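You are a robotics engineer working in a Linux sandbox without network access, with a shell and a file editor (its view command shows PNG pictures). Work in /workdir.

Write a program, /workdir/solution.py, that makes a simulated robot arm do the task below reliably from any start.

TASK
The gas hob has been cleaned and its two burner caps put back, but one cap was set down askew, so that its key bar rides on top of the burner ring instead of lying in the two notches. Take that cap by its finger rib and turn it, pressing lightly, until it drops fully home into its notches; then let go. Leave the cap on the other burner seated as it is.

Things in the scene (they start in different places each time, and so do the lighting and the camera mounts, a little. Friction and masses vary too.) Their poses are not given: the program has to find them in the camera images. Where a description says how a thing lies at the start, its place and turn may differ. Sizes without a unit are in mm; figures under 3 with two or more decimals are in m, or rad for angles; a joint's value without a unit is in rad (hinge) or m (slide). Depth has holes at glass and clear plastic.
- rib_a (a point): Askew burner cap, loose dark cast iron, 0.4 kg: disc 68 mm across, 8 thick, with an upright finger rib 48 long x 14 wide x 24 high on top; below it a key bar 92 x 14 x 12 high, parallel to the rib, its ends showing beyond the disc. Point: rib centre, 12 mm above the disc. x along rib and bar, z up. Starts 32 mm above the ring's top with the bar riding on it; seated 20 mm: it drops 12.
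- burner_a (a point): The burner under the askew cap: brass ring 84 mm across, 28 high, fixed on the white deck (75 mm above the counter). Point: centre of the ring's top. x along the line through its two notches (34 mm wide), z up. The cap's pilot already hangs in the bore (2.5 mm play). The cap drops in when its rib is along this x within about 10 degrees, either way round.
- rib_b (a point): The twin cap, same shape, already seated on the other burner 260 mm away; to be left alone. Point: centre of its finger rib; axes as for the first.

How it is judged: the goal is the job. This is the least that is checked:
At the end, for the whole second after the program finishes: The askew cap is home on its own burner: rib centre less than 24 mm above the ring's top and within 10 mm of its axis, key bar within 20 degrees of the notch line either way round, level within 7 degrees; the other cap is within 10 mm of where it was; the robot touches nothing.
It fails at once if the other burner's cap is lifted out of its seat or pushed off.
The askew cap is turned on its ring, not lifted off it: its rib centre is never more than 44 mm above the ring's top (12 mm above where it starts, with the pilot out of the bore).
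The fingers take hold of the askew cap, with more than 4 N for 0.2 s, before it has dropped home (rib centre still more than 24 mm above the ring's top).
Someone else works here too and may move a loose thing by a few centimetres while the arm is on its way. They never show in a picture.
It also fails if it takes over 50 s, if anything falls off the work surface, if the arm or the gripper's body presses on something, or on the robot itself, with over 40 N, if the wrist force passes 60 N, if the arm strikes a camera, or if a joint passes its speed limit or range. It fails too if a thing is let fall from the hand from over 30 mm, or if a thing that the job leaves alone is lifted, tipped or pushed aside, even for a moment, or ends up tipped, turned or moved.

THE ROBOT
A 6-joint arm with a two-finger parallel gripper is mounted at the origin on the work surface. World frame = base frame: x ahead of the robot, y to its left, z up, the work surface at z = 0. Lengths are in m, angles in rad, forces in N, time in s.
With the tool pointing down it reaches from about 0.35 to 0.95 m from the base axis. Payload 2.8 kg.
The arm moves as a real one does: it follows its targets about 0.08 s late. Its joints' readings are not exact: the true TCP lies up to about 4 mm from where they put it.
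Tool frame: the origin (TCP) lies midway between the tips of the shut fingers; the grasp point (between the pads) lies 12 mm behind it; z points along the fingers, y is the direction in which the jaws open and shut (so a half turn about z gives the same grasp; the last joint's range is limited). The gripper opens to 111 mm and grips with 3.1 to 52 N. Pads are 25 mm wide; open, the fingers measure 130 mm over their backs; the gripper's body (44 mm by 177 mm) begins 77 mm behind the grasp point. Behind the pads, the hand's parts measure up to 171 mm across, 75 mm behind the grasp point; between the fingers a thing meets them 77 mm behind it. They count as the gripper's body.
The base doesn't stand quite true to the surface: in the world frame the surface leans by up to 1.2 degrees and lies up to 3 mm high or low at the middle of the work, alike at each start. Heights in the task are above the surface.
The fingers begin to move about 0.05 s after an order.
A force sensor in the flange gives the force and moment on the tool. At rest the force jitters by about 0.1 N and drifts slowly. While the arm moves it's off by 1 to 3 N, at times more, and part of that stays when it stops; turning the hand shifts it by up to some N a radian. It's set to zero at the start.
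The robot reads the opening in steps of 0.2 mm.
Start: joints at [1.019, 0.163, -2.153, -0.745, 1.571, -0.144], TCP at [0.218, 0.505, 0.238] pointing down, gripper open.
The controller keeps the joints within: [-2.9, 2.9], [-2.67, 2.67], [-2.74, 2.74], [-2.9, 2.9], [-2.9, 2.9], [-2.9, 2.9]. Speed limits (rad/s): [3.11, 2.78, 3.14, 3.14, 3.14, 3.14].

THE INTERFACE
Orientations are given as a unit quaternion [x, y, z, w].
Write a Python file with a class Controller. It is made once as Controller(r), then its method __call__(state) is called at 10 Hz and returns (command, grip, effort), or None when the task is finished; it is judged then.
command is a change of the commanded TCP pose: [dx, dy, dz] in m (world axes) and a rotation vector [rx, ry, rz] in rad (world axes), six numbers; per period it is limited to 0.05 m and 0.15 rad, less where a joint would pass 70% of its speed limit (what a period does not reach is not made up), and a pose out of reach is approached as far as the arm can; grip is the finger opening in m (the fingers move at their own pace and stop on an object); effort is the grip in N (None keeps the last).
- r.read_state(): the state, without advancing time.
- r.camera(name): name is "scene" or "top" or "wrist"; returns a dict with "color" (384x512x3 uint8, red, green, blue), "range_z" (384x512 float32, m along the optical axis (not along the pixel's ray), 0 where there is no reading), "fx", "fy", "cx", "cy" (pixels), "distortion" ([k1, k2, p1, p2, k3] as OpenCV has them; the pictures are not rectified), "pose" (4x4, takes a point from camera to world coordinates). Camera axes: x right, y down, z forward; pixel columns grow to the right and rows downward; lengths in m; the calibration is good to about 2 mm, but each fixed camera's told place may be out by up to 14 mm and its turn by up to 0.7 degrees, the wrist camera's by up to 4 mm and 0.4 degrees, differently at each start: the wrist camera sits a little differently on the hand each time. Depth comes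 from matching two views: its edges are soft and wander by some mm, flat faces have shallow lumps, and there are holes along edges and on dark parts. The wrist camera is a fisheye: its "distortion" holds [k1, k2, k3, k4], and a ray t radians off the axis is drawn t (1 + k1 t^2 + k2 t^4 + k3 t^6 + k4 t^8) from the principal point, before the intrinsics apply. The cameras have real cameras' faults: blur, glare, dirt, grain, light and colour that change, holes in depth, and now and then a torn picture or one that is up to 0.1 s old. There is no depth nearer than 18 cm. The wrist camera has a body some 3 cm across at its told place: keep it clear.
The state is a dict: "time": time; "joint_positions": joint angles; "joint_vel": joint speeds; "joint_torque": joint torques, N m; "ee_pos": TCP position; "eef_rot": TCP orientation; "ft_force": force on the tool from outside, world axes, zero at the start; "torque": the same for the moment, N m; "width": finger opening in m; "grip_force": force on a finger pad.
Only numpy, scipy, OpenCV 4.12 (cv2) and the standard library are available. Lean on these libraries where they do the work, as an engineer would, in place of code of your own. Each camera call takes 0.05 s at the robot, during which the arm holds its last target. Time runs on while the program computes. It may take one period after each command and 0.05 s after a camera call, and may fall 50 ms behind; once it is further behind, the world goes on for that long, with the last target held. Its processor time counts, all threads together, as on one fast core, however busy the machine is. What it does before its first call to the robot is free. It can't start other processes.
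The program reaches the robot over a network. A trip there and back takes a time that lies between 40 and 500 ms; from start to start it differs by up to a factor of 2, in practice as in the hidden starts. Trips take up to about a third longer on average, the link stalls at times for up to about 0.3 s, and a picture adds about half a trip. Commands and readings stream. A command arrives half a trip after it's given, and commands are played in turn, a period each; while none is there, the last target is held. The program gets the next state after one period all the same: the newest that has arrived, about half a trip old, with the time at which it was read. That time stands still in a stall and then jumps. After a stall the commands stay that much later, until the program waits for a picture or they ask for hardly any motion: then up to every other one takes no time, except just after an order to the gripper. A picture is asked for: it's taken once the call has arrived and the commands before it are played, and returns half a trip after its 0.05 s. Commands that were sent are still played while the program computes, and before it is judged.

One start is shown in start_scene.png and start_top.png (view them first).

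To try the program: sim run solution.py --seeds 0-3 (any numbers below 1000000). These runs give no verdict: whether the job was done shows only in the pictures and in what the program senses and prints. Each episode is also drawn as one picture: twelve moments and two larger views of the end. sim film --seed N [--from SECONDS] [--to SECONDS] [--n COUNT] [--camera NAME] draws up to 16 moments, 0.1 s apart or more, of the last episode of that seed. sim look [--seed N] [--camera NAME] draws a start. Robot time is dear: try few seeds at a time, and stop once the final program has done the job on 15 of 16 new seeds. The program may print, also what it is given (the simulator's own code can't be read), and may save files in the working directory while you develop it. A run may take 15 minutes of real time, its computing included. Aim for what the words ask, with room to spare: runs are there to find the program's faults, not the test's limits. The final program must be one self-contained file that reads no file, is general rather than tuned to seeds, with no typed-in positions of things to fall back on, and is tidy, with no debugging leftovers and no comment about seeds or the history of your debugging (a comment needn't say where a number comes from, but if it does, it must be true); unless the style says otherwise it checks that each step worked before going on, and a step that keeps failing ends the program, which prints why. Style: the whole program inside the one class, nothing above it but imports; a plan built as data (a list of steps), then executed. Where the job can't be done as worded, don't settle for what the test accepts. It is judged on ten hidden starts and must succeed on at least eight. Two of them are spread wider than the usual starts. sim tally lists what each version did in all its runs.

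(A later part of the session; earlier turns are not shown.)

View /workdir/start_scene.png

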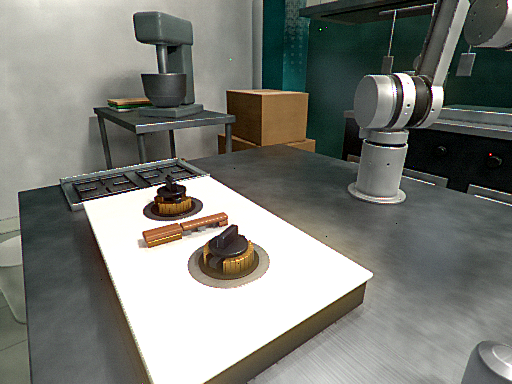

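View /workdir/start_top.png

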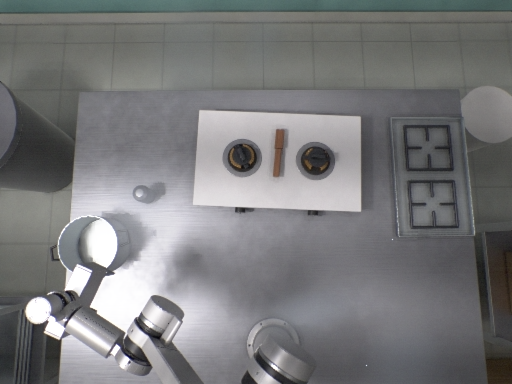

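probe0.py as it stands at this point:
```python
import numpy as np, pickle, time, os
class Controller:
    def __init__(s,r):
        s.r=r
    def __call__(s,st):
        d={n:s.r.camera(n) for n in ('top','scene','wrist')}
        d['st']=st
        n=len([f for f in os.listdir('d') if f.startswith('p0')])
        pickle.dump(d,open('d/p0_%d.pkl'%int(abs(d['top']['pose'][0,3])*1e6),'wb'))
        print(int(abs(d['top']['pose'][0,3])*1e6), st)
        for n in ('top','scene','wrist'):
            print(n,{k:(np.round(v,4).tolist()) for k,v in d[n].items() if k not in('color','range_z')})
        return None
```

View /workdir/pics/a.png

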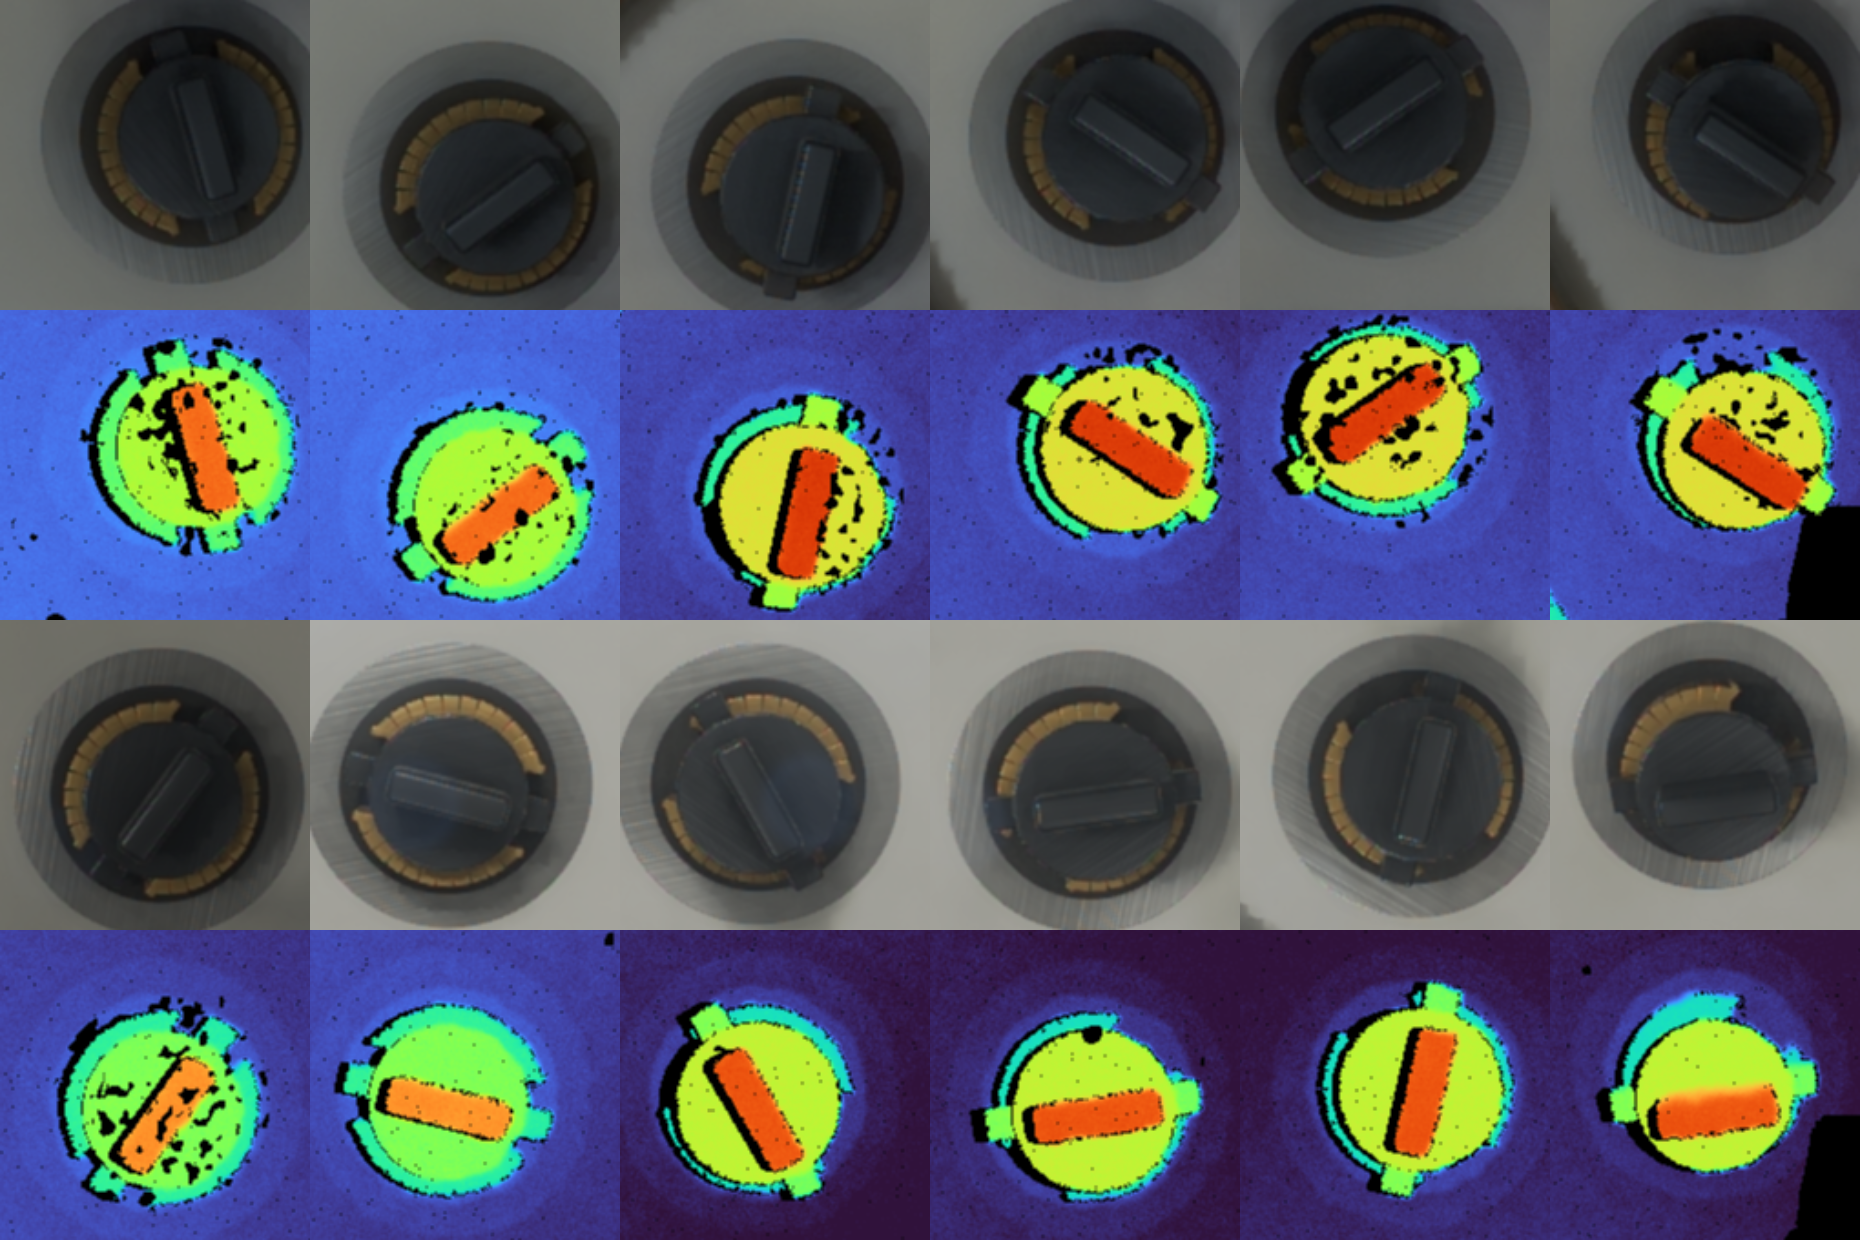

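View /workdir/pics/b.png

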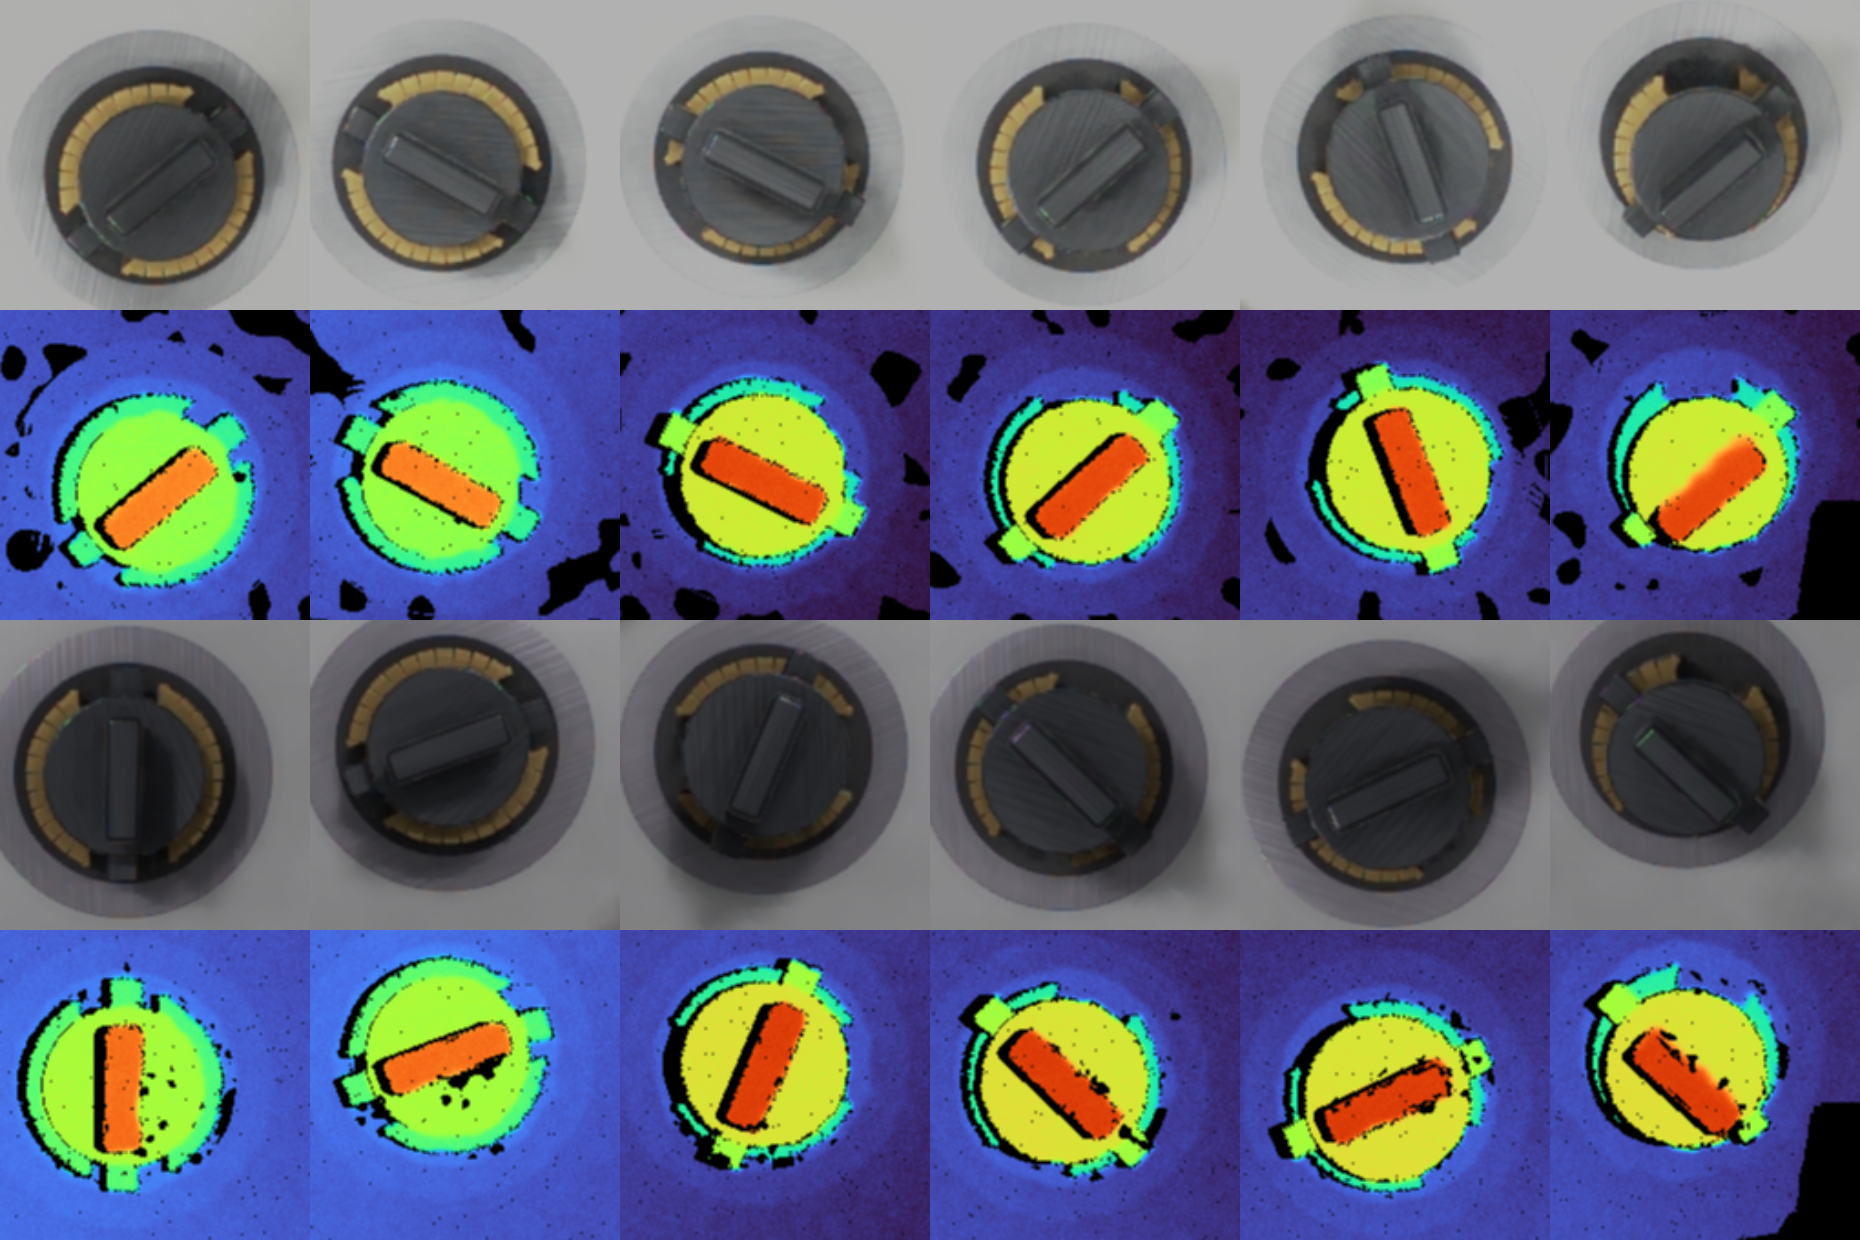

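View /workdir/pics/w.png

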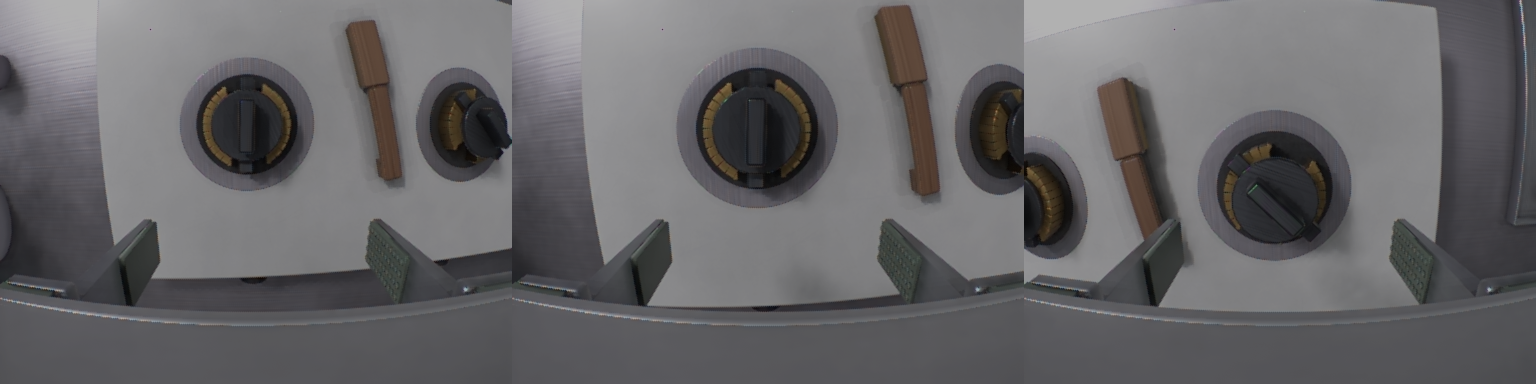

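```bash
cd /workdir; cat > solution.py <<'E'
import cv2
import numpy as np
from scipy import ndimage, optimize
from scipy.spatial.transform import Rotation


class Controller:
    """Turns the askew burner cap by its rib, pressing lightly, until it drops into its notches."""

    class StepFailed(Exception):
        """A step's own check did not pass."""

    # The hob and its caps (m). The *_TOP heights are above the deck.
    DECK_HEIGHT = 0.075
    BURNER_SPACING = 0.260
    RING_TOP, RING_RADIUS, NOTCH_WIDTH = 0.028, 0.042, 0.034
    DISC_RADIUS, DISC_THICKNESS = 0.034, 0.008
    RIB_LENGTH, RIB_WIDTH, RIB_HEIGHT = 0.048, 0.014, 0.024
    BAR_LENGTH = 0.092
    SEATED_RIB_TOP, DROP = 0.060, 0.012

    # ------------------------------------------------------------------ vision

    @staticmethod
    def intrinsics(shot):
        matrix = np.array([[shot["fx"], 0, shot["cx"]], [0, shot["fy"], shot["cy"]], [0, 0, 1.0]])
        return matrix, np.asarray(shot["distortion"], float)

    def cloud(self, shot):
        """World points of all the pixels that have a depth reading."""
        matrix, distortion = self.intrinsics(shot)
        rows, cols = np.nonzero(shot["range_z"] > 0)
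        if len(rows) == 0:
            raise self.StepFailed("the picture has no depth")
        undistort = cv2.fisheye.undistortPoints if len(distortion) == 4 else cv2.undistortPoints
        rays = undistort(np.c_[cols, rows].astype(float)[:, None], matrix, distortion)[:, 0]
        points = np.c_[rays, np.ones(len(rays))] * shot["range_z"][rows, cols, None]
        pose = np.asarray(shot["pose"])
        return points @ pose[:3, :3].T + pose[:3, 3]

    def colours_at(self, shot, points):
        """Colours that the wrist camera shows at the given world points."""
        pose = np.asarray(shot["pose"])
        local = (points - pose[:3, 3]) @ pose[:3, :3]
        pixels = cv2.fisheye.distortPoints((local[:, :2] / local[:, 2:])[:, None], *self.intrinsics(shot))
        image = cv2.GaussianBlur(shot["color"].astype(np.float32), (0, 0), 0.8)
        return cv2.remap(image, pixels.astype(np.float32), None, cv2.INTER_LINEAR)[:, 0]

    def fit_plane(self, points, tolerance):
        """Coefficients (a, b, c) of z = a x + b y + c through the bulk of the points."""
        if len(points) < 300:
            raise self.StepFailed("the deck is not in view")
        points = points[::1 + len(points) // 2000]
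        design = np.c_[points[:, :2], np.ones(len(points))]
        plane = np.array([0, 0, np.median(points[:, 2])])
        for band in tolerance * np.array([6, 3, 1.5, 1]):
            near = np.abs(points[:, 2] - design @ plane) < band
            plane = np.linalg.lstsq(design[near], points[near, 2], rcond=None)[0]
        return plane

    @staticmethod
    def heights(points, plane):
        return points[:, 2] - points[:, :2] @ plane[:2] - plane[2]

    @staticmethod
    def along_across(xy, angle):
        c, s = np.cos(angle), np.sin(angle)
        return xy[..., 0] * c + xy[..., 1] * s, xy[..., 1] * c - xy[..., 0] * s

    @staticmethod
    def half_turn(angle):
        """The angle of a line, which has no sense of direction, within a quarter turn of zero."""
        return (angle + np.pi / 2) % np.pi - np.pi / 2

    @staticmethod
    def raster(xy, cell):
        """Occupancy grid of the points, the grid's origin, and each point's cell."""
        origin = xy.min(0) - 4 * cell
        cells = tuple(((xy - origin) / cell).astype(int).T)
        grid = np.zeros((cells[0].max() + 5, cells[1].max() + 5), bool)
        grid[cells] = True
        return grid, origin, cells

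    def burners_from_above(self, shot):
        """Rough places of the two burners, the one with the higher cap first."""
        points = self.cloud(shot)
        points = points[(points[:, 0] > 0.2) & (np.hypot(points[:, 0], points[:, 1]) < 1.1)]
        level = points[np.abs(points[:, 2] - self.DECK_HEIGHT) < 0.03]
        if len(level) < 300:
            raise self.StepFailed("the deck is not in view")
        grid, _, cells = self.raster(level[:, :2], 0.008)
        labels = ndimage.label(ndimage.binary_opening(grid, iterations=2))[0][cells]
        deck = level[labels == np.bincount(labels, weights=labels > 0).argmax()]
        height = self.heights(points, self.fit_plane(deck, 0.004))
        outline = cv2.convexHull(deck[:, :2].astype(np.float32))

        raised = (height > self.RING_TOP) & (height < self.SEATED_RIB_TOP + 3 * self.DROP)
        points, height = points[raised], height[raised]
        if len(points) < 100:
            raise self.StepFailed("nothing stands on the deck")
        grid, _, cells = self.raster(points[:, :2], 0.005)
        solid = ndimage.binary_opening(ndimage.binary_closing(grid, iterations=2), iterations=2)
        labels = ndimage.label(solid)[0][cells]
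        blobs = []
        for label in np.unique(labels[labels > 0]):
            xy = points[labels == label, :2]
            centre, radius = cv2.minEnclosingCircle(xy.astype(np.float32))
            if 0.022 < radius < 0.065 and cv2.pointPolygonTest(outline, centre, False) > 0:
                blobs.append((np.percentile(height[labels == label], 70), xy.mean(0)))
        pairs = [(abs(np.linalg.norm(a[1] - b[1]) - self.BURNER_SPACING), a, b)
                 for i, a in enumerate(blobs) for b in blobs[:i]]
        error, *pair = min(pairs, key=lambda p: p[0], default=(np.inf,))
        if error > 0.03:
            raise self.StepFailed("no pair of burners in the top view")
        return [xy for _, xy in sorted(pair, key=lambda blob: -blob[0])]

    def measure_cap(self, shot, guess):
        """The cap near `guess` in a wrist picture: rib centre and angle, height, notch line."""
        points = self.cloud(shot)
        distance = np.linalg.norm(points[:, :2] - guess, axis=1)
        low = np.abs(points[:, 2] - self.DECK_HEIGHT) < 0.03
        plane = self.fit_plane(points[low & (distance > 0.075) & (distance < 0.12)], 0.0015)
        height = self.heights(points, plane)
        on_cap = (distance < 0.06) & (height > self.RING_TOP) & (height < self.SEATED_RIB_TOP + 2 * self.DROP)
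        xy, height = points[on_cap, :2], height[on_cap]
        if len(xy) < 1500:
            raise self.StepFailed("too little of the cap is seen")

        # The disc and the rib's top are two levels one rib height apart.
        tops = self.SEATED_RIB_TOP + np.arange(-0.006, self.DROP + 0.006, 0.001)
        counts = [np.sum(np.abs(height - t) < 0.002) * np.sum(np.abs(height - t + self.RIB_HEIGHT) < 0.002)
                  for t in tops]
        top = tops[np.argmax(counts)]
        on_rib = np.abs(height - top) < 0.004
        on_disc = np.abs(height - top + self.RIB_HEIGHT) < 0.003
        if on_rib.sum() < 300 or on_disc.sum() < 800:
            raise self.StepFailed("the rib is not seen")
        top = (np.median(height[on_rib]) + np.median(height[on_disc]) + self.RIB_HEIGHT) / 2
        centre, angle = self.fit_rib(xy[on_rib], xy[on_disc])
        deck_z = plane @ np.r_[centre, 1]
        cap = {"xy": centre, "angle": angle, "top_z": deck_z + top, "lift": top - self.SEATED_RIB_TOP}
        cap["notch"], cap["notch_fit"] = self.notch_line(shot, cap, deck_z)
        return cap

    def fit_rib(self, rib, disc):
        """Centre and angle of the outline that holds the rib's top and, around it, the disc."""
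        def misfit(pose, rib, disc):
            centre, angle = pose[:2] * 0.001, np.radians(pose[2])

            def outside_rib(xy):
                along, across = self.along_across(xy - centre, angle)
                return np.maximum(np.abs(along) - self.RIB_LENGTH / 2, np.abs(across) - self.RIB_WIDTH / 2)

            def strays(margin):
                return np.sum(1 + np.tanh(margin / 0.0015))

            outside_disc = np.linalg.norm(disc - centre, axis=1) - self.DISC_RADIUS
            return strays(outside_rib(rib)) + strays(-outside_rib(disc)) + strays(outside_disc)

        axis = np.linalg.eigh(np.cov(rib.T))[1][:, 1]
        start = np.r_[np.median(rib, axis=0) * 1000, np.degrees(np.arctan2(axis[1], axis[0]))]
        simplex = start + np.vstack([np.zeros(3), np.diag([2, 2, 4])])
        pose = optimize.minimize(misfit, start, args=(rib[::2], disc[::2]), method="Nelder-Mead",
                                 options={"initial_simplex": simplex, "xatol": 0.1, "fatol": 1}).x
        centre, angle = pose[:2] * 0.001, np.radians(pose[2])
        along, across = self.along_across(rib - centre, angle)
        inside = (np.abs(along) < self.RIB_LENGTH / 2 + 0.002) & (np.abs(across) < self.RIB_WIDTH / 2 + 0.002)
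        if inside.mean() < 0.85 or np.ptp(along[inside]) < 0.75 * self.RIB_LENGTH:
            raise self.StepFailed("the rib does not have its known shape")
        return centre, self.half_turn(angle)

    def notch_line(self, shot, cap, deck_z):
        """Angle of the two gaps in the ring's brass, and how well they match (a correlation)."""
        radius, bearing = np.meshgrid(np.linspace(self.DISC_RADIUS + 0.002, self.RING_RADIUS - 0.002, 4),
                                      np.radians(np.arange(360)))
        offset = np.c_[(radius * np.cos(bearing)).ravel(), (radius * np.sin(bearing)).ravel()]
        ring_z = deck_z + self.RING_TOP
        eye = np.asarray(shot["pose"])[:3, 3] - np.r_[cap["xy"], 0]
        disc_z = cap["top_z"] - self.RIB_HEIGHT

        def sight_at(z):
            return offset + (eye[:2] - offset) * (z - ring_z) / (eye[2] - ring_z)

        visible = np.linalg.norm(sight_at(disc_z), axis=1) > self.DISC_RADIUS + 0.001
        for z in (ring_z, disc_z - self.DISC_THICKNESS):
            visible &= np.abs(self.along_across(sight_at(z), cap["angle"])[1]) > self.RIB_WIDTH / 2 + 0.001
        offset = offset[visible]
        if len(offset) < 200:
            return cap["angle"], 0.0
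        red, green, blue = self.colours_at(shot, np.c_[offset + cap["xy"], np.full(len(offset), ring_z)]).T
        brass = (red + green) / 2 - blue
        brass = np.minimum(brass, np.percentile(brass, 60))
        angles = np.radians(np.arange(-90, 90))
        across = self.along_across(offset[None], angles[:, None])[1]
        expected = np.tanh((np.abs(across) - self.NOTCH_WIDTH / 2) / 0.001)
        expected -= expected.mean(1, keepdims=True)
        brass -= brass.mean()
        match = expected @ brass / (np.linalg.norm(expected, axis=1) * np.linalg.norm(brass) + 1e-9)
        return angles[match.argmax()], match.max()
E
cat > t1.py <<'E'
import pickle,glob,numpy as np,time
from solution import Controller
C=Controller.__new__(Controller)
np.set_printoptions(precision=1,suppress=True)
for f in sorted(glob.glob('d/p0*')):
    t=time.time();print(f,np.array(C.burners_from_above(pickle.load(open(f,'rb'))['top'])).ravel()*1000,time.time()-t)
for f in sorted(glob.glob('d/p1*')):
    d=pickle.load(open(f,'rb'));print(f)
    for b,c,c2,st in d['v']:
      for k in (c,c2):
        t=time.time()
        try:
            m=C.measure_cap(k,b[:2]);print(m['xy']*1000,'ang %.1f top %.1f lift %.1f notch %.1f fit %.2f t %.2f'%(np.degrees(m['angle']),m['top_z']*1e3,m['lift']*1e3,np.degrees(m['notch']),m['notch_fit'],time.time()-t))
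        except C.StepFailed as e: print(e)
E
python3 t1.py
```

```text
d/p0_350136.pkl [487.6  -7.2 437.1 247.5] 0.12173008918762207
d/p0_352832.pkl [597.3 -20.6 649.1 229.5] 0.0796518325805664
d/p0_364197.pkl [477.8 178.3 448.6 -76.7] 0.07646846771240234
d/p0_368645.pkl [ 622.9 -115.1  669.4  139.2] 0.09852123260498047
d/p0_377467.pkl [ 557.3 -209.3  616.6   43.2] 0.09453868865966797
d/p0_380740.pkl [ 437.8 -142.4  428.8  111.6] 0.0735630989074707
d/p1_350136.pkl
[443.8 229.9] ang 16.4 top 134.7 lift -0.2 notch 13.0 fit 0.95 t 0.07
[443.9 229.8] ang 16.3 top 134.6 lift -0.1 notch 14.0 fit 0.95 t 0.06
[444.1 229.9] ang 17.0 top 134.9 lift -0.2 notch 13.0 fit 0.96 t 0.05
[444.1 230.1] ang 18.2 top 134.9 lift -0.2 notch 14.0 fit 0.95 t 0.05
[441.4 226.6] ang 16.5 top 134.9 lift -0.1 notch 14.0 fit 0.93 t 0.05
[441.5 226.5] ang 16.6 top 134.9 lift -0.1 notch 13.0 fit 0.94 t 0.05
[492.1 -27.5] ang 56.3 top 141.9 lift 11.9 notch 5.0 fit 0.94 t 0.05
[492.2 -27.5] ang 56.7 top 141.9 lift 11.9 notch 5.0 fit 0.94 t 0.08
[495.  -24.3] ang 56.8 top 141.9 lift 11.9 notch 5.0 fit 0.97 t 0.08
[495.  -24.3] ang 57.0 top 142.0 lift 11.9 notch 5.0 fit 0.96 t 0.05
[499.2 -26. ] ang 56.8 top 142.0 lift 11.9 notch 5.0 fit 0.95 t 0.05
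[499.3 -25.9] ang 57.1 top 142.0 lift 11.9 notch 5.0 fit 0.96 t 0.05
[495.2 -24.5] ang 55.6 top 142.0 lift 11.8 notch 6.0 fit 0.99 t 0.05
[495.2 -24.6] ang 56.8 top 142.0 lift 11.8 notch 6.0 fit 0.99 t 0.05
d/p1_368645.pkl
[657.6 135.7] ang -35.4 top 129.9 lift -0.2 notch -35.0 fit 0.92 t 0.05
[657.4 136. ] ang -36.2 top 130.0 lift -0.1 notch -35.0 fit 0.91 t 0.05
[657.2 136. ] ang -35.9 top 130.3 lift -0.1 notch -35.0 fit 0.92 t 0.05
[657.3 135.9] ang -36.6 top 130.2 lift -0.2 notch -35.0 fit 0.92 t 0.05
[659.  134.3] ang -34.9 top 130.2 lift -0.0 notch -35.0 fit 0.93 t 0.08
[658.9 134.3] ang -35.2 top 130.2 lift -0.0 notch -35.0 fit 0.92 t 0.08
[ 612.5 -120.8] ang -81.7 top 137.9 lift 12.0 notch -41.0 fit 0.93 t 0.08
[ 612.5 -120.8] ang -82.1 top 137.8 lift 12.0 notch -42.0 fit 0.92 t 0.08
[ 610.6 -119.3] ang -81.3 top 137.9 lift 12.0 notch -42.0 fit 0.94 t 0.08
[ 610.6 -119.4] ang -80.7 top 137.9 lift 11.9 notch -42.0 fit 0.94 t 0.08
[ 611.8 -117.1] ang -81.7 top 138.0 lift 12.0 notch -43.0 fit 0.93 t 0.07
[ 611.9 -117.1] ang -81.9 top 138.0 lift 12.0 notch -43.0 fit 0.94 t 0.08
[ 610.8 -119.2] ang -82.8 top 137.9 lift 11.9 notch -42.0 fit 0.97 t 0.08
[ 611.  -119.1] ang -82.0 top 137.9 lift 11.9 notch -43.0 fit 0.98 t 0.08
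d/p1_377467.pkl
[604.2  42.7] ang -49.5 top 132.1 lift -0.5 notch -46.0 fit 0.97 t 0.07
[604.2  42.7] ang -49.8 top 132.1 lift -0.5 notch -46.0 fit 0.97 t 0.07
[604.1  42.5] ang -50.5 top 132.1 lift -0.4 notch -46.0 fit 0.97 t 0.08
[604.2  42.5] ang -50.9 top 132.1 lift -0.4 notch -47.0 fit 0.97 t 0.08
[604.9  41.3] ang -50.9 top 132.1 lift -0.3 notch -46.0 fit 0.98 t 0.08
[604.9  41.3] ang -50.7 top 132.1 lift -0.4 notch -46.0 fit 0.98 t 0.08
[ 550.3 -212.5] ang -48.5 top 139.5 lift 11.6 notch 3.0 fit 0.95 t 0.07
[ 550.  -212.4] ang -48.3 top 139.6 lift 11.6 notch 3.0 fit 0.94 t 0.08
[ 549.5 -211. ] ang -47.7 top 139.6 lift 11.6 notch 3.0 fit 0.96 t 0.08
[ 549.5 -211.1] ang -48.1 top 139.6 lift 11.6 notch 4.0 fit 0.96 t 0.08
[ 550.3 -210.1] ang -47.2 top 139.6 lift 11.6 notch 4.0 fit 0.97 t 0.07
[ 550.5 -210. ] ang -46.9 top 139.7 lift 11.7 notch 4.0 fit 0.97 t 0.08
[ 549.8 -211.7] ang -47.3 top 139.7 lift 11.6 notch 4.0 fit 0.95 t 0.07
[ 549.7 -211.7] ang -47.7 top 139.7 lift 11.6 notch 3.0 fit 0.95 t 0.07
d/p1_380740.pkl
[428.3 124.6] ang -3.2 top 134.4 lift -0.2 notch 4.0 fit 0.91 t 0.08
[428.6 124.6] ang -3.2 top 134.4 lift -0.2 notch 4.0 fit 0.91 t 0.07
[428.6 124.7] ang -2.1 top 134.7 lift -0.2 notch 3.0 fit 0.91 t 0.07
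[428.6 124.6] ang -1.7 top 134.7 lift -0.2 notch 4.0 fit 0.91 t 0.07
[427.2 124.9] ang -1.4 top 134.6 lift -0.1 notch 4.0 fit 0.91 t 0.07
[427.4 125. ] ang -1.5 top 134.6 lift -0.2 notch 4.0 fit 0.92 t 0.06
[ 436.8 -134. ] ang 45.4 top 141.7 lift 11.8 notch -21.0 fit 0.93 t 0.07
[ 436.9 -134. ] ang 45.8 top 141.7 lift 11.8 notch -20.0 fit 0.92 t 0.07
[ 438.1 -134.4] ang 46.0 top 141.7 lift 11.8 notch -20.0 fit 0.92 t 0.07
[ 438.2 -134.5] ang 46.1 top 141.8 lift 11.9 notch -21.0 fit 0.92 t 0.06
[ 438.3 -135.9] ang 45.8 top 141.8 lift 11.9 notch -20.0 fit 0.97 t 0.06
[ 438.4 -136.1] ang 45.9 top 141.8 lift 11.9 notch -21.0 fit 0.96 t 0.07
[ 438.2 -134.7] ang 47.2 top 141.9 lift 11.8 notch -20.0 fit 0.94 t 0.08
[ 438.  -134.6] ang 46.5 top 141.9 lift 11.8 notch -20.0 fit 0.95 t 0.05
```

```bash
cd /workdir; cp solution.py vision_part.py; python3 - <<'E'
s=open('vision_part.py').read()
s=s.replace('''"lift": top - self.SEATED_RIB_TOP}''','''"lift": top - self.SEATED_RIB_TOP,
               "slope": plane[:2]}''')
open('vision_part.py','w').write(s)
s+='''
    def __init__(s,r):
        s.r=r;s.g=s.run();s.grip=.111;s.eff=None;s.log=[]
    def __call__(s,st):
        s.st=st
        return next(s.g,None)
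    def cmd(s,dp=np.zeros(3),dr=np.zeros(3)):
        s.p=s.p+dp;s.R=Rotation.from_rotvec(dr)*s.R
        return np.r_[dp,dr],s.grip,s.eff
    def move(s,p,yaw,v=.25,w=1.4):
        R=Rotation.from_euler('z',yaw)*Rotation.from_euler('x',np.pi)
        dp=np.array(p)-s.p;dr=(R*s.R.inv()).as_rotvec()
        n=int(max(np.linalg.norm(dp)/v,np.linalg.norm(dr)/w)*16)+2
        f=np.diff(.5-.5*np.cos(np.linspace(0,np.pi,n+1)))
        for k in f: yield s.cmd(dp*k,dr*k)
        for k in range(5): yield s.cmd()
    def pr(s,tag):
        st=s.st
        print(tag,'%.2f'%st['time'],'cmd',np.round((s.p-s.p0)*1e3,2),'ee',np.round((st['ee_pos']-s.p0)*1e3,2),'F',np.round(st['ft_force']-s.f0,1),'T',np.round(st['torque']-s.t0,2),'w %.1f g %.1f'%(st['width']*1e3,st['grip_force']))
    def run(s):
        np.set_printoptions(suppress=True)
        s.p=s.st['ee_pos'].copy();s.R=Rotation.from_quat(s.st['eef_rot'])
        b=s.burners_from_above(s.r.camera('top'))[0]
        yield from s.move(s.p+[0,0,.03],1.16)
        ms=[]
        for yaw,z in ((1.5,.22),(-1.5,.21)):
            yield from s.move([b[0]-.065*np.cos(yaw),b[1]-.065*np.sin(yaw),z],yaw)
            ms.append(s.measure_cap(s.r.camera('wrist'),b));print(ms[-1])
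        xy=(ms[0]['xy']+ms[1]['xy'])/2;a=ms[1]['angle'];z=ms[1]['top_z']
        s.grip=.05
        yield from s.move([*xy,z+.02],a)
        yield from s.move([*xy,z-.017],a,v=.06)
        s.p0=s.p.copy();s.f0=s.st['ft_force'].copy();s.t0=s.st['torque'].copy()
        s.grip=0;s.eff=15
        for i in range(16):
            yield s.cmd()
            if i%2: s.pr('close')
        for i in range(30):
            if s.st['ft_force'][2]-s.f0[2]>10: break
            yield s.cmd(np.array([0,0,-.0001]));s.pr('down')
        for i in range(6):
            yield s.cmd();s.pr('hold')
        for i in range(10):
            yield s.cmd(np.array([0,0,.0003]));s.pr('up')
        for i in range(30):
            if np.linalg.norm((s.st['ft_force']-s.f0)[:2])>10: break
            yield s.cmd(np.array([0,.0002,0]))
            if i%2:s.pr('side')
        for i in range(6):
            yield s.cmd()
        s.pr('hold')
        s.grip=.05
        for i in range(8): yield s.cmd()
'''
open('probe2.py','w').write(s)
E
sim run probe2.py --seeds 1-2
```

```text
seed 1: ran (26.97 s)
  peaks (forces smoothed over 0.04 s; joint_speed as a share of its limit): {'wrist_N': 14.69, 'joint_speed': 0.45}
  printed:
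    {'xy': array([ 0.49228311, -0.02866681]), 'angle': np.float64(0.980546305463867), 'top_z': np.float64(0.14177830589741608), 'lift': np.float64(0.011826460240609349), 'slope': array([-0.01061066,  0.01476702]), 'notch': np.float64(0.08726646259971647), 'notch_fit': np.float64(0.9213254392678502)}
    {'xy': array([ 0.49954843, -0.02686604]), 'angle': np.float64(0.9907296509075891), 'top_z': np.float64(0.14196968729106196), 'lift': np.float64(0.011833083189814617), 'slope': array([-0.00487477,  0.01810636]), 'notch': np.float64(0.08726646259971647), 'notch_fit': np.float64(0.9356681872371139)}
    close 16.10 cmd [0. 0. 0.] ee [0.16 0.38 0.33] F [ 0.3 -0.   0.4] T [0.01 0.01 0.  ] w 50.1 g 0.0
    close 16.27 cmd [0. 0. 0.] ee [0.16 0.38 0.34] F [ 0.1 -0.1  0.3] T [ 0.01  0.01 -0.  ] w 47.2 g 0.0
    close 16.50 cmd [0. 0. 0.] ee [0.16 0.37 0.33] F [ 0.1 -0.1  0.3] T [0.01 0.01 0.01] w 21.6 g 0.0
    close 16.69 cmd [0. 0. 0.] ee [0.18 0.38 0.35] F [-0.2  0.2  2.4] T [0.1  0.11 0.01] w 13.9 g 15.0
    close 16.88 cmd [0. 0. 0.] ee [0.18 0.38 0.35] F [-0.2  0.1  2.1] T [0.1  0.11 0.01] w 13.9 g 15.0
    close 17.10 cmd [0. 0. 0.] ee [0.18 0.38 0.35] F [-0.3  0.5  2.3] T [0.1  0.1  0.01] w 13.9 g 15.0
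    close 17.26 cmd [0. 0. 0.] ee [0.18 0.38 0.35] F [-0.4  0.2  2.2] T [0.1  0.11 0.02] w 13.9 g 15.0
    close 17.44 cmd [0. 0. 0.] ee [0.18 0.38 0.35] F [-0.3  0.3  2.3] T [0.11 0.11 0.01] w 13.9 g 15.0
    down 17.58 cmd [ 0.   0.  -0.1] ee [0.18 0.38 0.35] F [-0.   0.3  2.3] T [0.1  0.11 0.01] w 13.9 g 15.0
    down 17.69 cmd [ 0.   0.  -0.2] ee [0.19 0.38 0.36] F [-0.2  0.6  2. ] T [0.1  0.11 0.  ] w 13.9 g 15.0
    down 17.78 cmd [ 0.   0.  -0.3] ee [0.18 0.38 0.35] F [-0.1  0.5  2.2] T [0.1  0.11 0.  ] w 13.9 g 15.0
    down 17.89 cmd [ 0.   0.  -0.4] ee [0.18 0.38 0.35] F [-0.5  0.3  2.4] T [0.09 0.11 0.01] w 13.9 g 15.0
    down 17.98 cmd [ 0.   0.  -0.5] ee [0.18 0.38 0.35] F [-0.3  0.4  2.2] T [0.1  0.11 0.02] w 13.9 g 15.0
    down 18.07 cmd [ 0.   0.  -0.6] ee [0.18 0.38 0.36] F [-0.4  0.5  2.4] T [0.11 0.1  0.01] w 13.9 g 15.0
    down 18.18 cmd [ 0.   0.  -0.7] ee [0.18 0.38 0.35] F [-0.4  0.4  2.5] T [0.1  0.1  0.01] w 13.9 g 15.0
    down 18.28 cmd [ 0.   0.  -0.8] ee [0.23 0.36 0.41] F [ 0.1  0.  -2.5] T [0.01 0.01 0.01] w 13.9 g 15.0
    down 18.39 cmd [ 0.   0.  -0.9] ee [0.24 0.36 0.41] F [ 0.3 -0.1 -3.2] T [0.02 0.02 0.  ] w 13.9 g 15.0
    down 18.49 cmd [ 0.  0. -1.] ee [0.25 0.36 0.54] F [-0.1  0.  -2.8] T [0.01 0.01 0.  ] w 13.9 g 15.0
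    down 18.56 cmd [ 0.   0.  -1.1] ee [0.07 0.39 0.46] F [-0.1 -0.3 -3.4] T [0.03 0.03 0.  ] w 13.9 g 15.0
    down 18.67 cmd [ 0.   0.  -1.2] ee [0.18 0.37 0.57] F [ 0.2 -0.2 -3.2] T [ 0.02  0.   -0.01] w 13.9 g 15.0
    down 18.77 cmd [ 0.   0.  -1.3] ee [0.29 0.35 0.67] F [ 0.1 -0.2 -3.1] T [ 0.02  0.02 -0.01] w 13.9 g 15.0
    down 18.89 cmd [ 0.   0.  -1.4] ee [0.42 0.32 0.35] F [-1.3 -0.1  3.9] T [0.07 0.37 0.01] w 13.9 g 15.0
    down 18.98 cmd [ 0.   0.  -1.5] ee [0.66 0.26 0.32] F [-2.4 -0.2  8.6] T [0.08 0.65 0.  ] w 13.9 g 15.0
    down 19.06 cmd [ 0.   0.  -1.6] ee [0.74 0.24 0.32] F [-2.3  0.   8.8] T [ 0.12  0.65 -0.  ] w 13.9 g 15.0
    down 19.18 cmd [ 0.   0.  -1.7] ee [0.81 0.23 0.31] F [-2.4 -0.   9.3] T [ 0.12  0.67 -0.01] w 13.9 g 15.0
    down 19.29 cmd [ 0.   0.  -1.8] ee [0.92 0.21 0.31] F [-2.4  0.1  9.9] T [ 0.12  0.72 -0.  ] w 13.9 g 15.0
    down 19.38 cmd [ 0.   0.  -1.9] ee [1.   0.19 0.3 ] F [-2.7  0.  10.8] T [ 0.14  0.75 -0.  ] w 13.9 g 15.0
    hold 19.49 cmd [ 0.   0.  -1.9] ee [1.09 0.17 0.3 ] F [-2.6 -0.  11.7] T [ 0.14  0.8  -0.  ] w 13.9 g 15.0
    hold 19.57 cmd [ 0.   0.  -1.9] ee [1.16 0.15 0.3 ] F [-3.  -0.  12.2] T [0.14 0.82 0.  ] w 13.9 g 15.0
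    hold 19.70 cmd [ 0.   0.  -1.9] ee [1.28 0.12 0.29] F [-3.2 -0.1 13.2] T [ 0.15  0.88 -0.  ] w 14.1 g 15.1
    hold 19.78 cmd [ 0.   0.  -1.9] ee [1.32 0.12 0.28] F [-3.6 -0.1 13.7] T [0.15 0.9  0.  ] w 14.1 g 15.1
    hold 19.89 cmd [ 0.   0.  -1.9] ee [1.33 0.12 0.28] F [-3.5  0.3 13.2] T [0.15 0.9  0.01] w 14.1 g 15.1
    hold 19.99 cmd [ 0.   0.  -1.9] ee [1.32 0.11 0.28] F [-3.4 -0.  13.4] T [0.15 0.9  0.  ] w 14.1 g 15.1
    up 20.07 cmd [ 0.   0.  -1.6] ee [1.33 0.12 0.28] F [-3.7  0.  13.7] T [0.15 0.9  0.  ] w 14.1 g 15.1
    up 20.19 cmd [ 0.   0.  -1.3] ee [1.33 0.12 0.28] F [-3.6  0.  13.2] T [ 0.16  0.9  -0.  ] w 14.1 g 15.1
    up 20.29 cmd [ 0.  0. -1.] ee [1.33 0.12 0.28] F [-3.5  0.2 13.4] T [ 0.16  0.91 -0.  ] w 14.1 g 15.1
    up 20.37 cmd [ 0.   0.  -0.7] ee [1.33 0.12 0.29] F [-3.4 -0.2 13.5] T [0.15 0.9  0.  ] w 14.1 g 15.1
    up 20.45 cmd [ 0.   0.  -0.4] ee [1.33 0.12 0.29] F [-3.3  0.1 13.4] T [0.15 0.9  0.  ] w 14.1 g 15.1
    up 20.59 cmd [ 0.   0.  -0.1] ee [1.33 0.11 0.28] F [-3.5 -0.1 13.6] T [ 0.15  0.9  -0.  ] w 14.1 g 15.1
    up 20.68 cmd [0.  0.  0.2] ee [1.33 0.11 0.29] F [-3.4  0.1 13.6] T [0.15 0.9  0.01] w 14.1 g 15.1
    up 20.78 cmd [0.  0.  0.5] ee [1.33 0.12 0.29] F [-3.4 -0.2 13.4] T [ 0.15  0.91 -0.  ] w 14.1 g 15.1
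    up 20.89 cmd [0.  0.  0.8] ee [1.33 0.12 0.29] F [-3.6  0.2 13.4] T [0.15 0.9  0.  ] w 14.1 g 15.1
    up 20.98 cmd [0.  0.  1.1] ee [1.33 0.12 0.28] F [-3.6  0.1 13.6] T [0.15 0.9  0.  ] w 14.1 g 15.1
    side 21.19 cmd [0.  0.4 1.1] ee [1.33 0.12 0.29] F [-3.4  0.2 13.7] T [0.15 0.9  0.  ] w 14.1 g 15.1
    side 21.38 cmd [0.  0.8 1.1] ee [1.15 0.21 0.34] F [ 1.  -0.3  8.5] T [ 0.06 -0.12 -0.01] w 13.9 g 15.0
    side 21.59 cmd [0.  1.2 1.1] ee [1.09 0.23 0.35] F [ 2.3 -0.4  7.1] T [-0.04 -0.37 -0.01] w 13.9 g 15.0
    side 21.79 cmd [0.  1.6 1.1] ee [1.1  0.23 0.35] F [ 2.3 -0.2  6.8] T [-0.04 -0.37 -0.01] w 13.9 g 15.0
    side 21.97 cmd [0.  2.  1.1] ee [1.09 0.23 0.35] F [ 2.2 -0.3  7. ] T [-0.04 -0.36 -0.01] w 13.9 g 15.0
    side 22.19 cmd [0.  2.4 1.1] ee [1.1  0.23 0.36] F [ 2.3 -0.4  7. ] T [-0.04 -0.37 -0.01] w 13.9 g 15.0
    side 22.39 cmd [0.  2.8 1.1] ee [1.09 0.23 0.35] F [ 2.3 -0.5  7.1] T [-0.06 -0.37  0.02] w 13.9 g 15.0
    side 22.59 cmd [0.  3.2 1.1] ee [1.09 0.23 0.34] F [ 1.9 -0.5  7.4] T [-0.09 -0.3   0.05] w 13.9 g 15.0
    side 22.79 cmd [0.  3.6 1.1] ee [1.09 0.22 0.35] F [ 1.8 -0.6  7.5] T [-0.1  -0.25  0.06] w 13.9 g 15.0
    side 22.98 cmd [0.  4.  1.1] ee [1.08 0.22 0.34] F [ 1.3 -0.8  7.6] T [-0.12 -0.18  0.05] w 13.9 g 15.0
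    side 23.18 cmd [0.  4.4 1.1] ee [1.09 0.21 0.35] F [ 1.  -0.9  7.6] T [-0.14 -0.14  0.07] w 13.9 g 15.0
    side 23.38 cmd [0.  4.8 1.1] ee [1.08 0.22 0.34] F [ 0.9 -0.9  7.9] T [-0.14 -0.09  0.07] w 13.9 g 15.0
    side 23.58 cmd [0.  5.2 1.1] ee [1.08 0.22 0.34] F [ 0.6 -0.5  7.7] T [-0.15 -0.07  0.06] w 13.9 g 15.0
    side 23.78 cmd [0.  5.6 1.1] ee [1.07 0.21 0.34] F [ 0.8 -0.5  7.8] T [-0.15 -0.05  0.09] w 13.9 g 15.0
    side 23.97 cmd [0.  6.  1.1] ee [1.07 0.22 0.34] F [ 0.8 -0.5  8. ] T [-0.16 -0.03  0.07] w 13.9 g 15.0
    hold 24.58 cmd [0.  6.  1.1] ee [1.14 1.21 0.35] F [ 0.1 -3.   8.8] T [-0.59  0.08 -0.  ] w 13.9 g 15.0
seed 2: ran (26.07 s)
  peaks (forces smoothed over 0.04 s; joint_speed as a share of its limit): {'wrist_N': 13.21, 'joint_speed': 0.44}
  printed:
    {'xy': array([ 0.61323947, -0.12094725]), 'angle': np.float64(-1.4249165336827763), 'top_z': np.float64(0.1376848850684329), 'lift': np.float64(0.011962324671792632), 'slope': array([-0.00579402,  0.01823628]), 'notch': np.float64(-0.7504915783575618), 'notch_fit': np.float64(0.818164098957543)}
    {'xy': array([ 0.61248078, -0.11688776]), 'angle': np.float64(-1.413573224109467), 'top_z': np.float64(0.1379781191733462), 'lift': np.float64(0.011962941496717519), 'slope': array([-0.01106422,  0.01784066]), 'notch': np.float64(-0.7330382858376184), 'notch_fit': np.float64(0.9309736737633127)}
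    close 14.92 cmd [0. 0. 0.] ee [0.15 0.21 0.37] F [ 0.1 -0.1 -0.2] T [-0.    0.    0.01] w 50.1 g 0.0
    close 15.12 cmd [0. 0. 0.] ee [0.15 0.2  0.37] F [ 0.1  0.  -0.1] T [-0.    0.01 -0.01] w 47.9 g 0.0
    close 15.31 cmd [0. 0. 0.] ee [0.15 0.2  0.37] F [ 0.3  0.  -0.1] T [-0. -0.  0.] w 27.7 g 0.0
    close 15.53 cmd [0. 0. 0.] ee [0.15 0.2  0.37] F [ 0.2 -0.   0.1] T [ 0.   -0.05 -0.  ] w 13.9 g 15.0
    close 15.74 cmd [0. 0. 0.] ee [0.16 0.2  0.37] F [ 0.4  0.1 -0. ] T [ 0.   -0.05  0.  ] w 13.9 g 15.0
    close 15.89 cmd [0. 0. 0.] ee [0.16 0.2  0.37] F [ 0.2 -0.  -0. ] T [ 0.   -0.04 -0.  ] w 13.9 g 15.0
    close 16.14 cmd [0. 0. 0.] ee [0.15 0.21 0.36] F [0.5 0.1 0.1] T [ 0.   -0.05 -0.  ] w 13.9 g 15.0
    close 16.32 cmd [0. 0. 0.] ee [0.16 0.2  0.37] F [ 0.3  0.  -0.1] T [-0.01 -0.05 -0.01] w 13.9 g 15.0
    down 16.41 cmd [ 0.   0.  -0.1] ee [0.16 0.2  0.38] F [ 0.3  0.1 -0. ] T [ 0.   -0.06 -0.01] w 13.9 g 15.0
    down 16.52 cmd [ 0.   0.  -0.2] ee [0.16 0.21 0.37] F [0.3 0.1 0. ] T [ 0.01 -0.05 -0.01] w 13.9 g 15.0
    down 16.64 cmd [ 0.   0.  -0.3] ee [0.16 0.21 0.37] F [0.4 0.  0. ] T [-0.   -0.05 -0.  ] w 13.9 g 15.0
    down 16.72 cmd [ 0.   0.  -0.4] ee [0.16 0.2  0.37] F [ 0.5  0.1 -0. ] T [ 0.01 -0.05 -0.01] w 13.9 g 15.0
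    down 16.79 cmd [ 0.   0.  -0.5] ee [0.16 0.2  0.38] F [ 0.6  0.  -0.1] T [-0.01 -0.04 -0.  ] w 13.9 g 15.0
    down 16.93 cmd [ 0.   0.  -0.6] ee [0.15 0.2  0.37] F [ 0.2  0.  -0.1] T [ 0.   -0.05 -0.01] w 13.9 g 15.0
    down 17.04 cmd [ 0.   0.  -0.7] ee [0.16 0.2  0.37] F [ 0.4 -0.1 -0.1] T [-0.   -0.05  0.  ] w 13.9 g 15.0
    down 17.14 cmd [ 0.   0.  -0.8] ee [0.16 0.2  0.37] F [ 0.6  0.2 -0.1] T [ 0.01 -0.05 -0.01] w 13.9 g 15.0
    down 17.19 cmd [ 0.   0.  -0.9] ee [0.16 0.2  0.38] F [ 0.4 -0.   0. ] T [ 0.   -0.05 -0.01] w 13.9 g 15.0
    down 17.34 cmd [ 0.  0. -1.] ee [0.3  0.15 0.5 ] F [-0.   0.1 -3.2] T [ 0.01  0.   -0.  ] w 13.9 g 15.0
    down 17.42 cmd [ 0.   0.  -1.1] ee [0.39 0.13 0.59] F [ 0.   0.1 -3.3] T [0.01 0.01 0.01] w 13.9 g 15.0
    down 17.53 cmd [ 0.   0.  -1.2] ee [0.47 0.1  0.69] F [ 0.6 -0.2 -3.4] T [-0.01 -0.06 -0.  ] w 13.9 g 15.0
    down 17.64 cmd [ 0.   0.  -1.3] ee [0.08 0.22 0.4 ] F [-0.1 -0.2 -3. ] T [0.04 0.02 0.01] w 13.9 g 15.0
    down 17.75 cmd [ 0.   0.  -1.4] ee [0.19 0.19 0.36] F [-0.9  0.2  1.7] T [ 0.07  0.21 -0.  ] w 13.9 g 15.0
    down 17.82 cmd [ 0.   0.  -1.5] ee [0.43 0.11 0.35] F [-1.1  0.1  5.7] T [0.09 0.35 0.  ] w 13.9 g 15.0
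    down 17.91 cmd [ 0.   0.  -1.6] ee [0.59 0.06 0.33] F [-1.9  0.3  8. ] T [0.1  0.43 0.  ] w 13.9 g 15.0
    down 18.03 cmd [ 0.   0.  -1.7] ee [0.64 0.04 0.33] F [-1.8  0.1  8. ] T [0.11 0.43 0.01] w 13.9 g 15.0
    down 18.13 cmd [ 0.   0.  -1.8] ee [0.71 0.01 0.33] F [-1.8  0.4  8.5] T [ 0.11  0.45 -0.  ] w 13.9 g 15.0
    down 18.24 cmd [ 0.   0.  -1.9] ee [ 0.79 -0.01  0.34] F [-1.7  0.6  9.4] T [ 0.12  0.48 -0.  ] w 13.9 g 15.0
    down 18.33 cmd [ 0.  0. -2.] ee [ 0.85 -0.04  0.33] F [-2.1  0.5  9.7] T [0.12 0.5  0.  ] w 13.9 g 15.0
    down 18.45 cmd [ 0.   0.  -2.1] ee [ 0.93 -0.06  0.32] F [-2.   0.5 10.5] T [0.13 0.53 0.01] w 13.9 g 15.0
    hold 18.52 cmd [ 0.   0.  -2.1] ee [ 0.99 -0.07  0.32] F [-2.4  0.7 10.8] T [ 0.13  0.53 -0.  ] w 13.9 g 15.0
    hold 18.63 cmd [ 0.   0.  -2.1] ee [ 1.06 -0.1   0.32] F [-2.2  0.6 11.4] T [0.14 0.56 0.  ] w 13.9 g 15.0
    hold 18.73 cmd [ 0.   0.  -2.1] ee [ 1.13 -0.12  0.31] F [-2.3  0.6 12. ] T [0.14 0.58 0.  ] w 13.9 g 15.0
    hold 18.84 cmd [ 0.   0.  -2.1] ee [ 1.21 -0.15  0.32] F [-2.3  0.6 12.6] T [ 0.16  0.6  -0.  ] w 13.9 g 15.0
    hold 18.93 cmd [ 0.   0.  -2.1] ee [ 1.21 -0.15  0.31] F [-2.4  0.4 12.9] T [ 0.15  0.61 -0.01] w 13.9 g 15.0
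    hold 18.97 cmd [ 0.   0.  -2.1] ee [ 1.21 -0.15  0.31] F [-2.4  0.8 12.7] T [0.15 0.6  0.  ] w 13.9 g 15.0
    up 19.12 cmd [ 0.   0.  -1.8] ee [ 1.21 -0.15  0.31] F [-2.4  0.7 12.8] T [ 0.15  0.6  -0.01] w 13.9 g 15.0
    up 19.24 cmd [ 0.   0.  -1.5] ee [ 1.22 -0.15  0.32] F [-2.6  0.5 13. ] T [ 0.15  0.6  -0.01] w 13.9 g 15.0
    up 19.34 cmd [ 0.   0.  -1.2] ee [ 1.22 -0.16  0.32] F [-2.3  0.5 12.7] T [0.15 0.6  0.01] w 13.9 g 15.0
    up 19.44 cmd [ 0.   0.  -0.9] ee [ 1.21 -0.15  0.31] F [-2.2  0.4 12.6] T [ 0.14  0.59 -0.  ] w 13.9 g 15.0
    up 19.52 cmd [ 0.   0.  -0.6] ee [ 1.21 -0.15  0.31] F [-2.3  0.7 12.8] T [ 0.14  0.6  -0.01] w 13.9 g 15.0
    up 19.62 cmd [ 0.   0.  -0.3] ee [ 1.21 -0.16  0.31] F [-2.7  0.5 12.4] T [ 0.14  0.61 -0.01] w 13.9 g 15.0
    up 19.73 cmd [ 0.  0. -0.] ee [ 1.22 -0.15  0.32] F [-2.5  0.5 12.7] T [0.14 0.6  0.  ] w 13.9 g 15.0
    up 19.83 cmd [0.  0.  0.3] ee [ 1.22 -0.15  0.33] F [-2.6  0.7 12.6] T [0.15 0.6  0.  ] w 13.9 g 15.0
    up 19.93 cmd [0.  0.  0.6] ee [ 1.21 -0.15  0.31] F [-2.5  0.4 12.6] T [0.15 0.6  0.  ] w 13.9 g 15.0
    up 20.02 cmd [0.  0.  0.9] ee [ 1.21 -0.16  0.31] F [-2.4  0.7 12.9] T [0.14 0.6  0.  ] w 13.9 g 15.0
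    side 20.24 cmd [0.  0.4 0.9] ee [ 1.22 -0.15  0.32] F [-2.6  0.6 12.6] T [0.15 0.6  0.01] w 13.9 g 15.0
    side 20.44 cmd [0.  0.8 0.9] ee [ 1.22 -0.16  0.32] F [-2.6  0.7 12.8] T [0.14 0.6  0.  ] w 13.9 g 15.0
    side 20.64 cmd [0.  1.2 0.9] ee [ 1.21 -0.15  0.31] F [-2.4  0.5 12.6] T [0.15 0.59 0.  ] w 13.9 g 15.0
    side 20.83 cmd [0.  1.6 0.9] ee [ 1.22 -0.15  0.32] F [-2.4  0.6 12.5] T [ 0.15  0.6  -0.  ] w 13.9 g 15.0
    side 21.04 cmd [0.  2.  0.9] ee [ 1.22 -0.16  0.32] F [-2.5  0.8 12.6] T [ 0.14  0.6  -0.  ] w 13.9 g 15.0
    side 21.24 cmd [0.  2.4 0.9] ee [ 1.22 -0.15  0.32] F [-2.5  0.7 12.7] T [0.15 0.59 0.01] w 13.9 g 15.0
    side 21.41 cmd [0.  2.8 0.9] ee [ 1.22 -0.16  0.32] F [-2.5  0.4 12.6] T [0.15 0.59 0.  ] w 13.9 g 15.0
    side 21.62 cmd [0.  3.2 0.9] ee [ 1.21 -0.15  0.31] F [-2.4  0.9 12.7] T [0.14 0.6  0.  ] w 13.9 g 15.0
    side 21.84 cmd [0.  3.6 0.9] ee [ 1.22 -0.16  0.32] F [-2.1  0.3 12.4] T [0.12 0.54 0.02] w 13.9 g 15.0
    side 22.03 cmd [0.  4.  0.9] ee [ 1.22 -0.16  0.31] F [-2.   0.3 12.3] T [0.08 0.5  0.05] w 13.9 g 15.0
    side 22.23 cmd [0.  4.4 0.9] ee [ 1.22 -0.16  0.32] F [-1.3 -0.  12. ] T [0.04 0.4  0.06] w 13.9 g 15.0
    side 22.44 cmd [0.  4.8 0.9] ee [ 1.22 -0.16  0.32] F [-1.5 -0.5 11.6] T [0.04 0.35 0.07] w 13.9 g 15.0
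    side 22.62 cmd [0.  5.2 0.9] ee [ 1.22 -0.15  0.33] F [-1.4 -1.  11.6] T [-0.1   0.35  0.07] w 13.9 g 15.0
    side 22.83 cmd [0.  5.6 0.9] ee [1.37 0.54 0.33] F [-0.8 -2.5 11.1] T [-0.4   0.15 -0.  ] w 13.9 g 15.0
    side 23.01 cmd [0.  6.  0.9] ee [1.44 0.87 0.34] F [-0.6 -2.6 11.5] T [-0.41  0.15  0.01] w 13.9 g 15.0
    hold 23.65 cmd [0.  6.  0.9] ee [1.61 1.69 0.35] F [-0.5 -2.8 12.4] T [-0.43  0.16  0.  ] w 13.9 g 15.0
seed 1 drawn, picture: /workdir/pics/film_12_1.png
seed 2 drawn, picture: /workdir/pics/film_12_2.png
2 run
```

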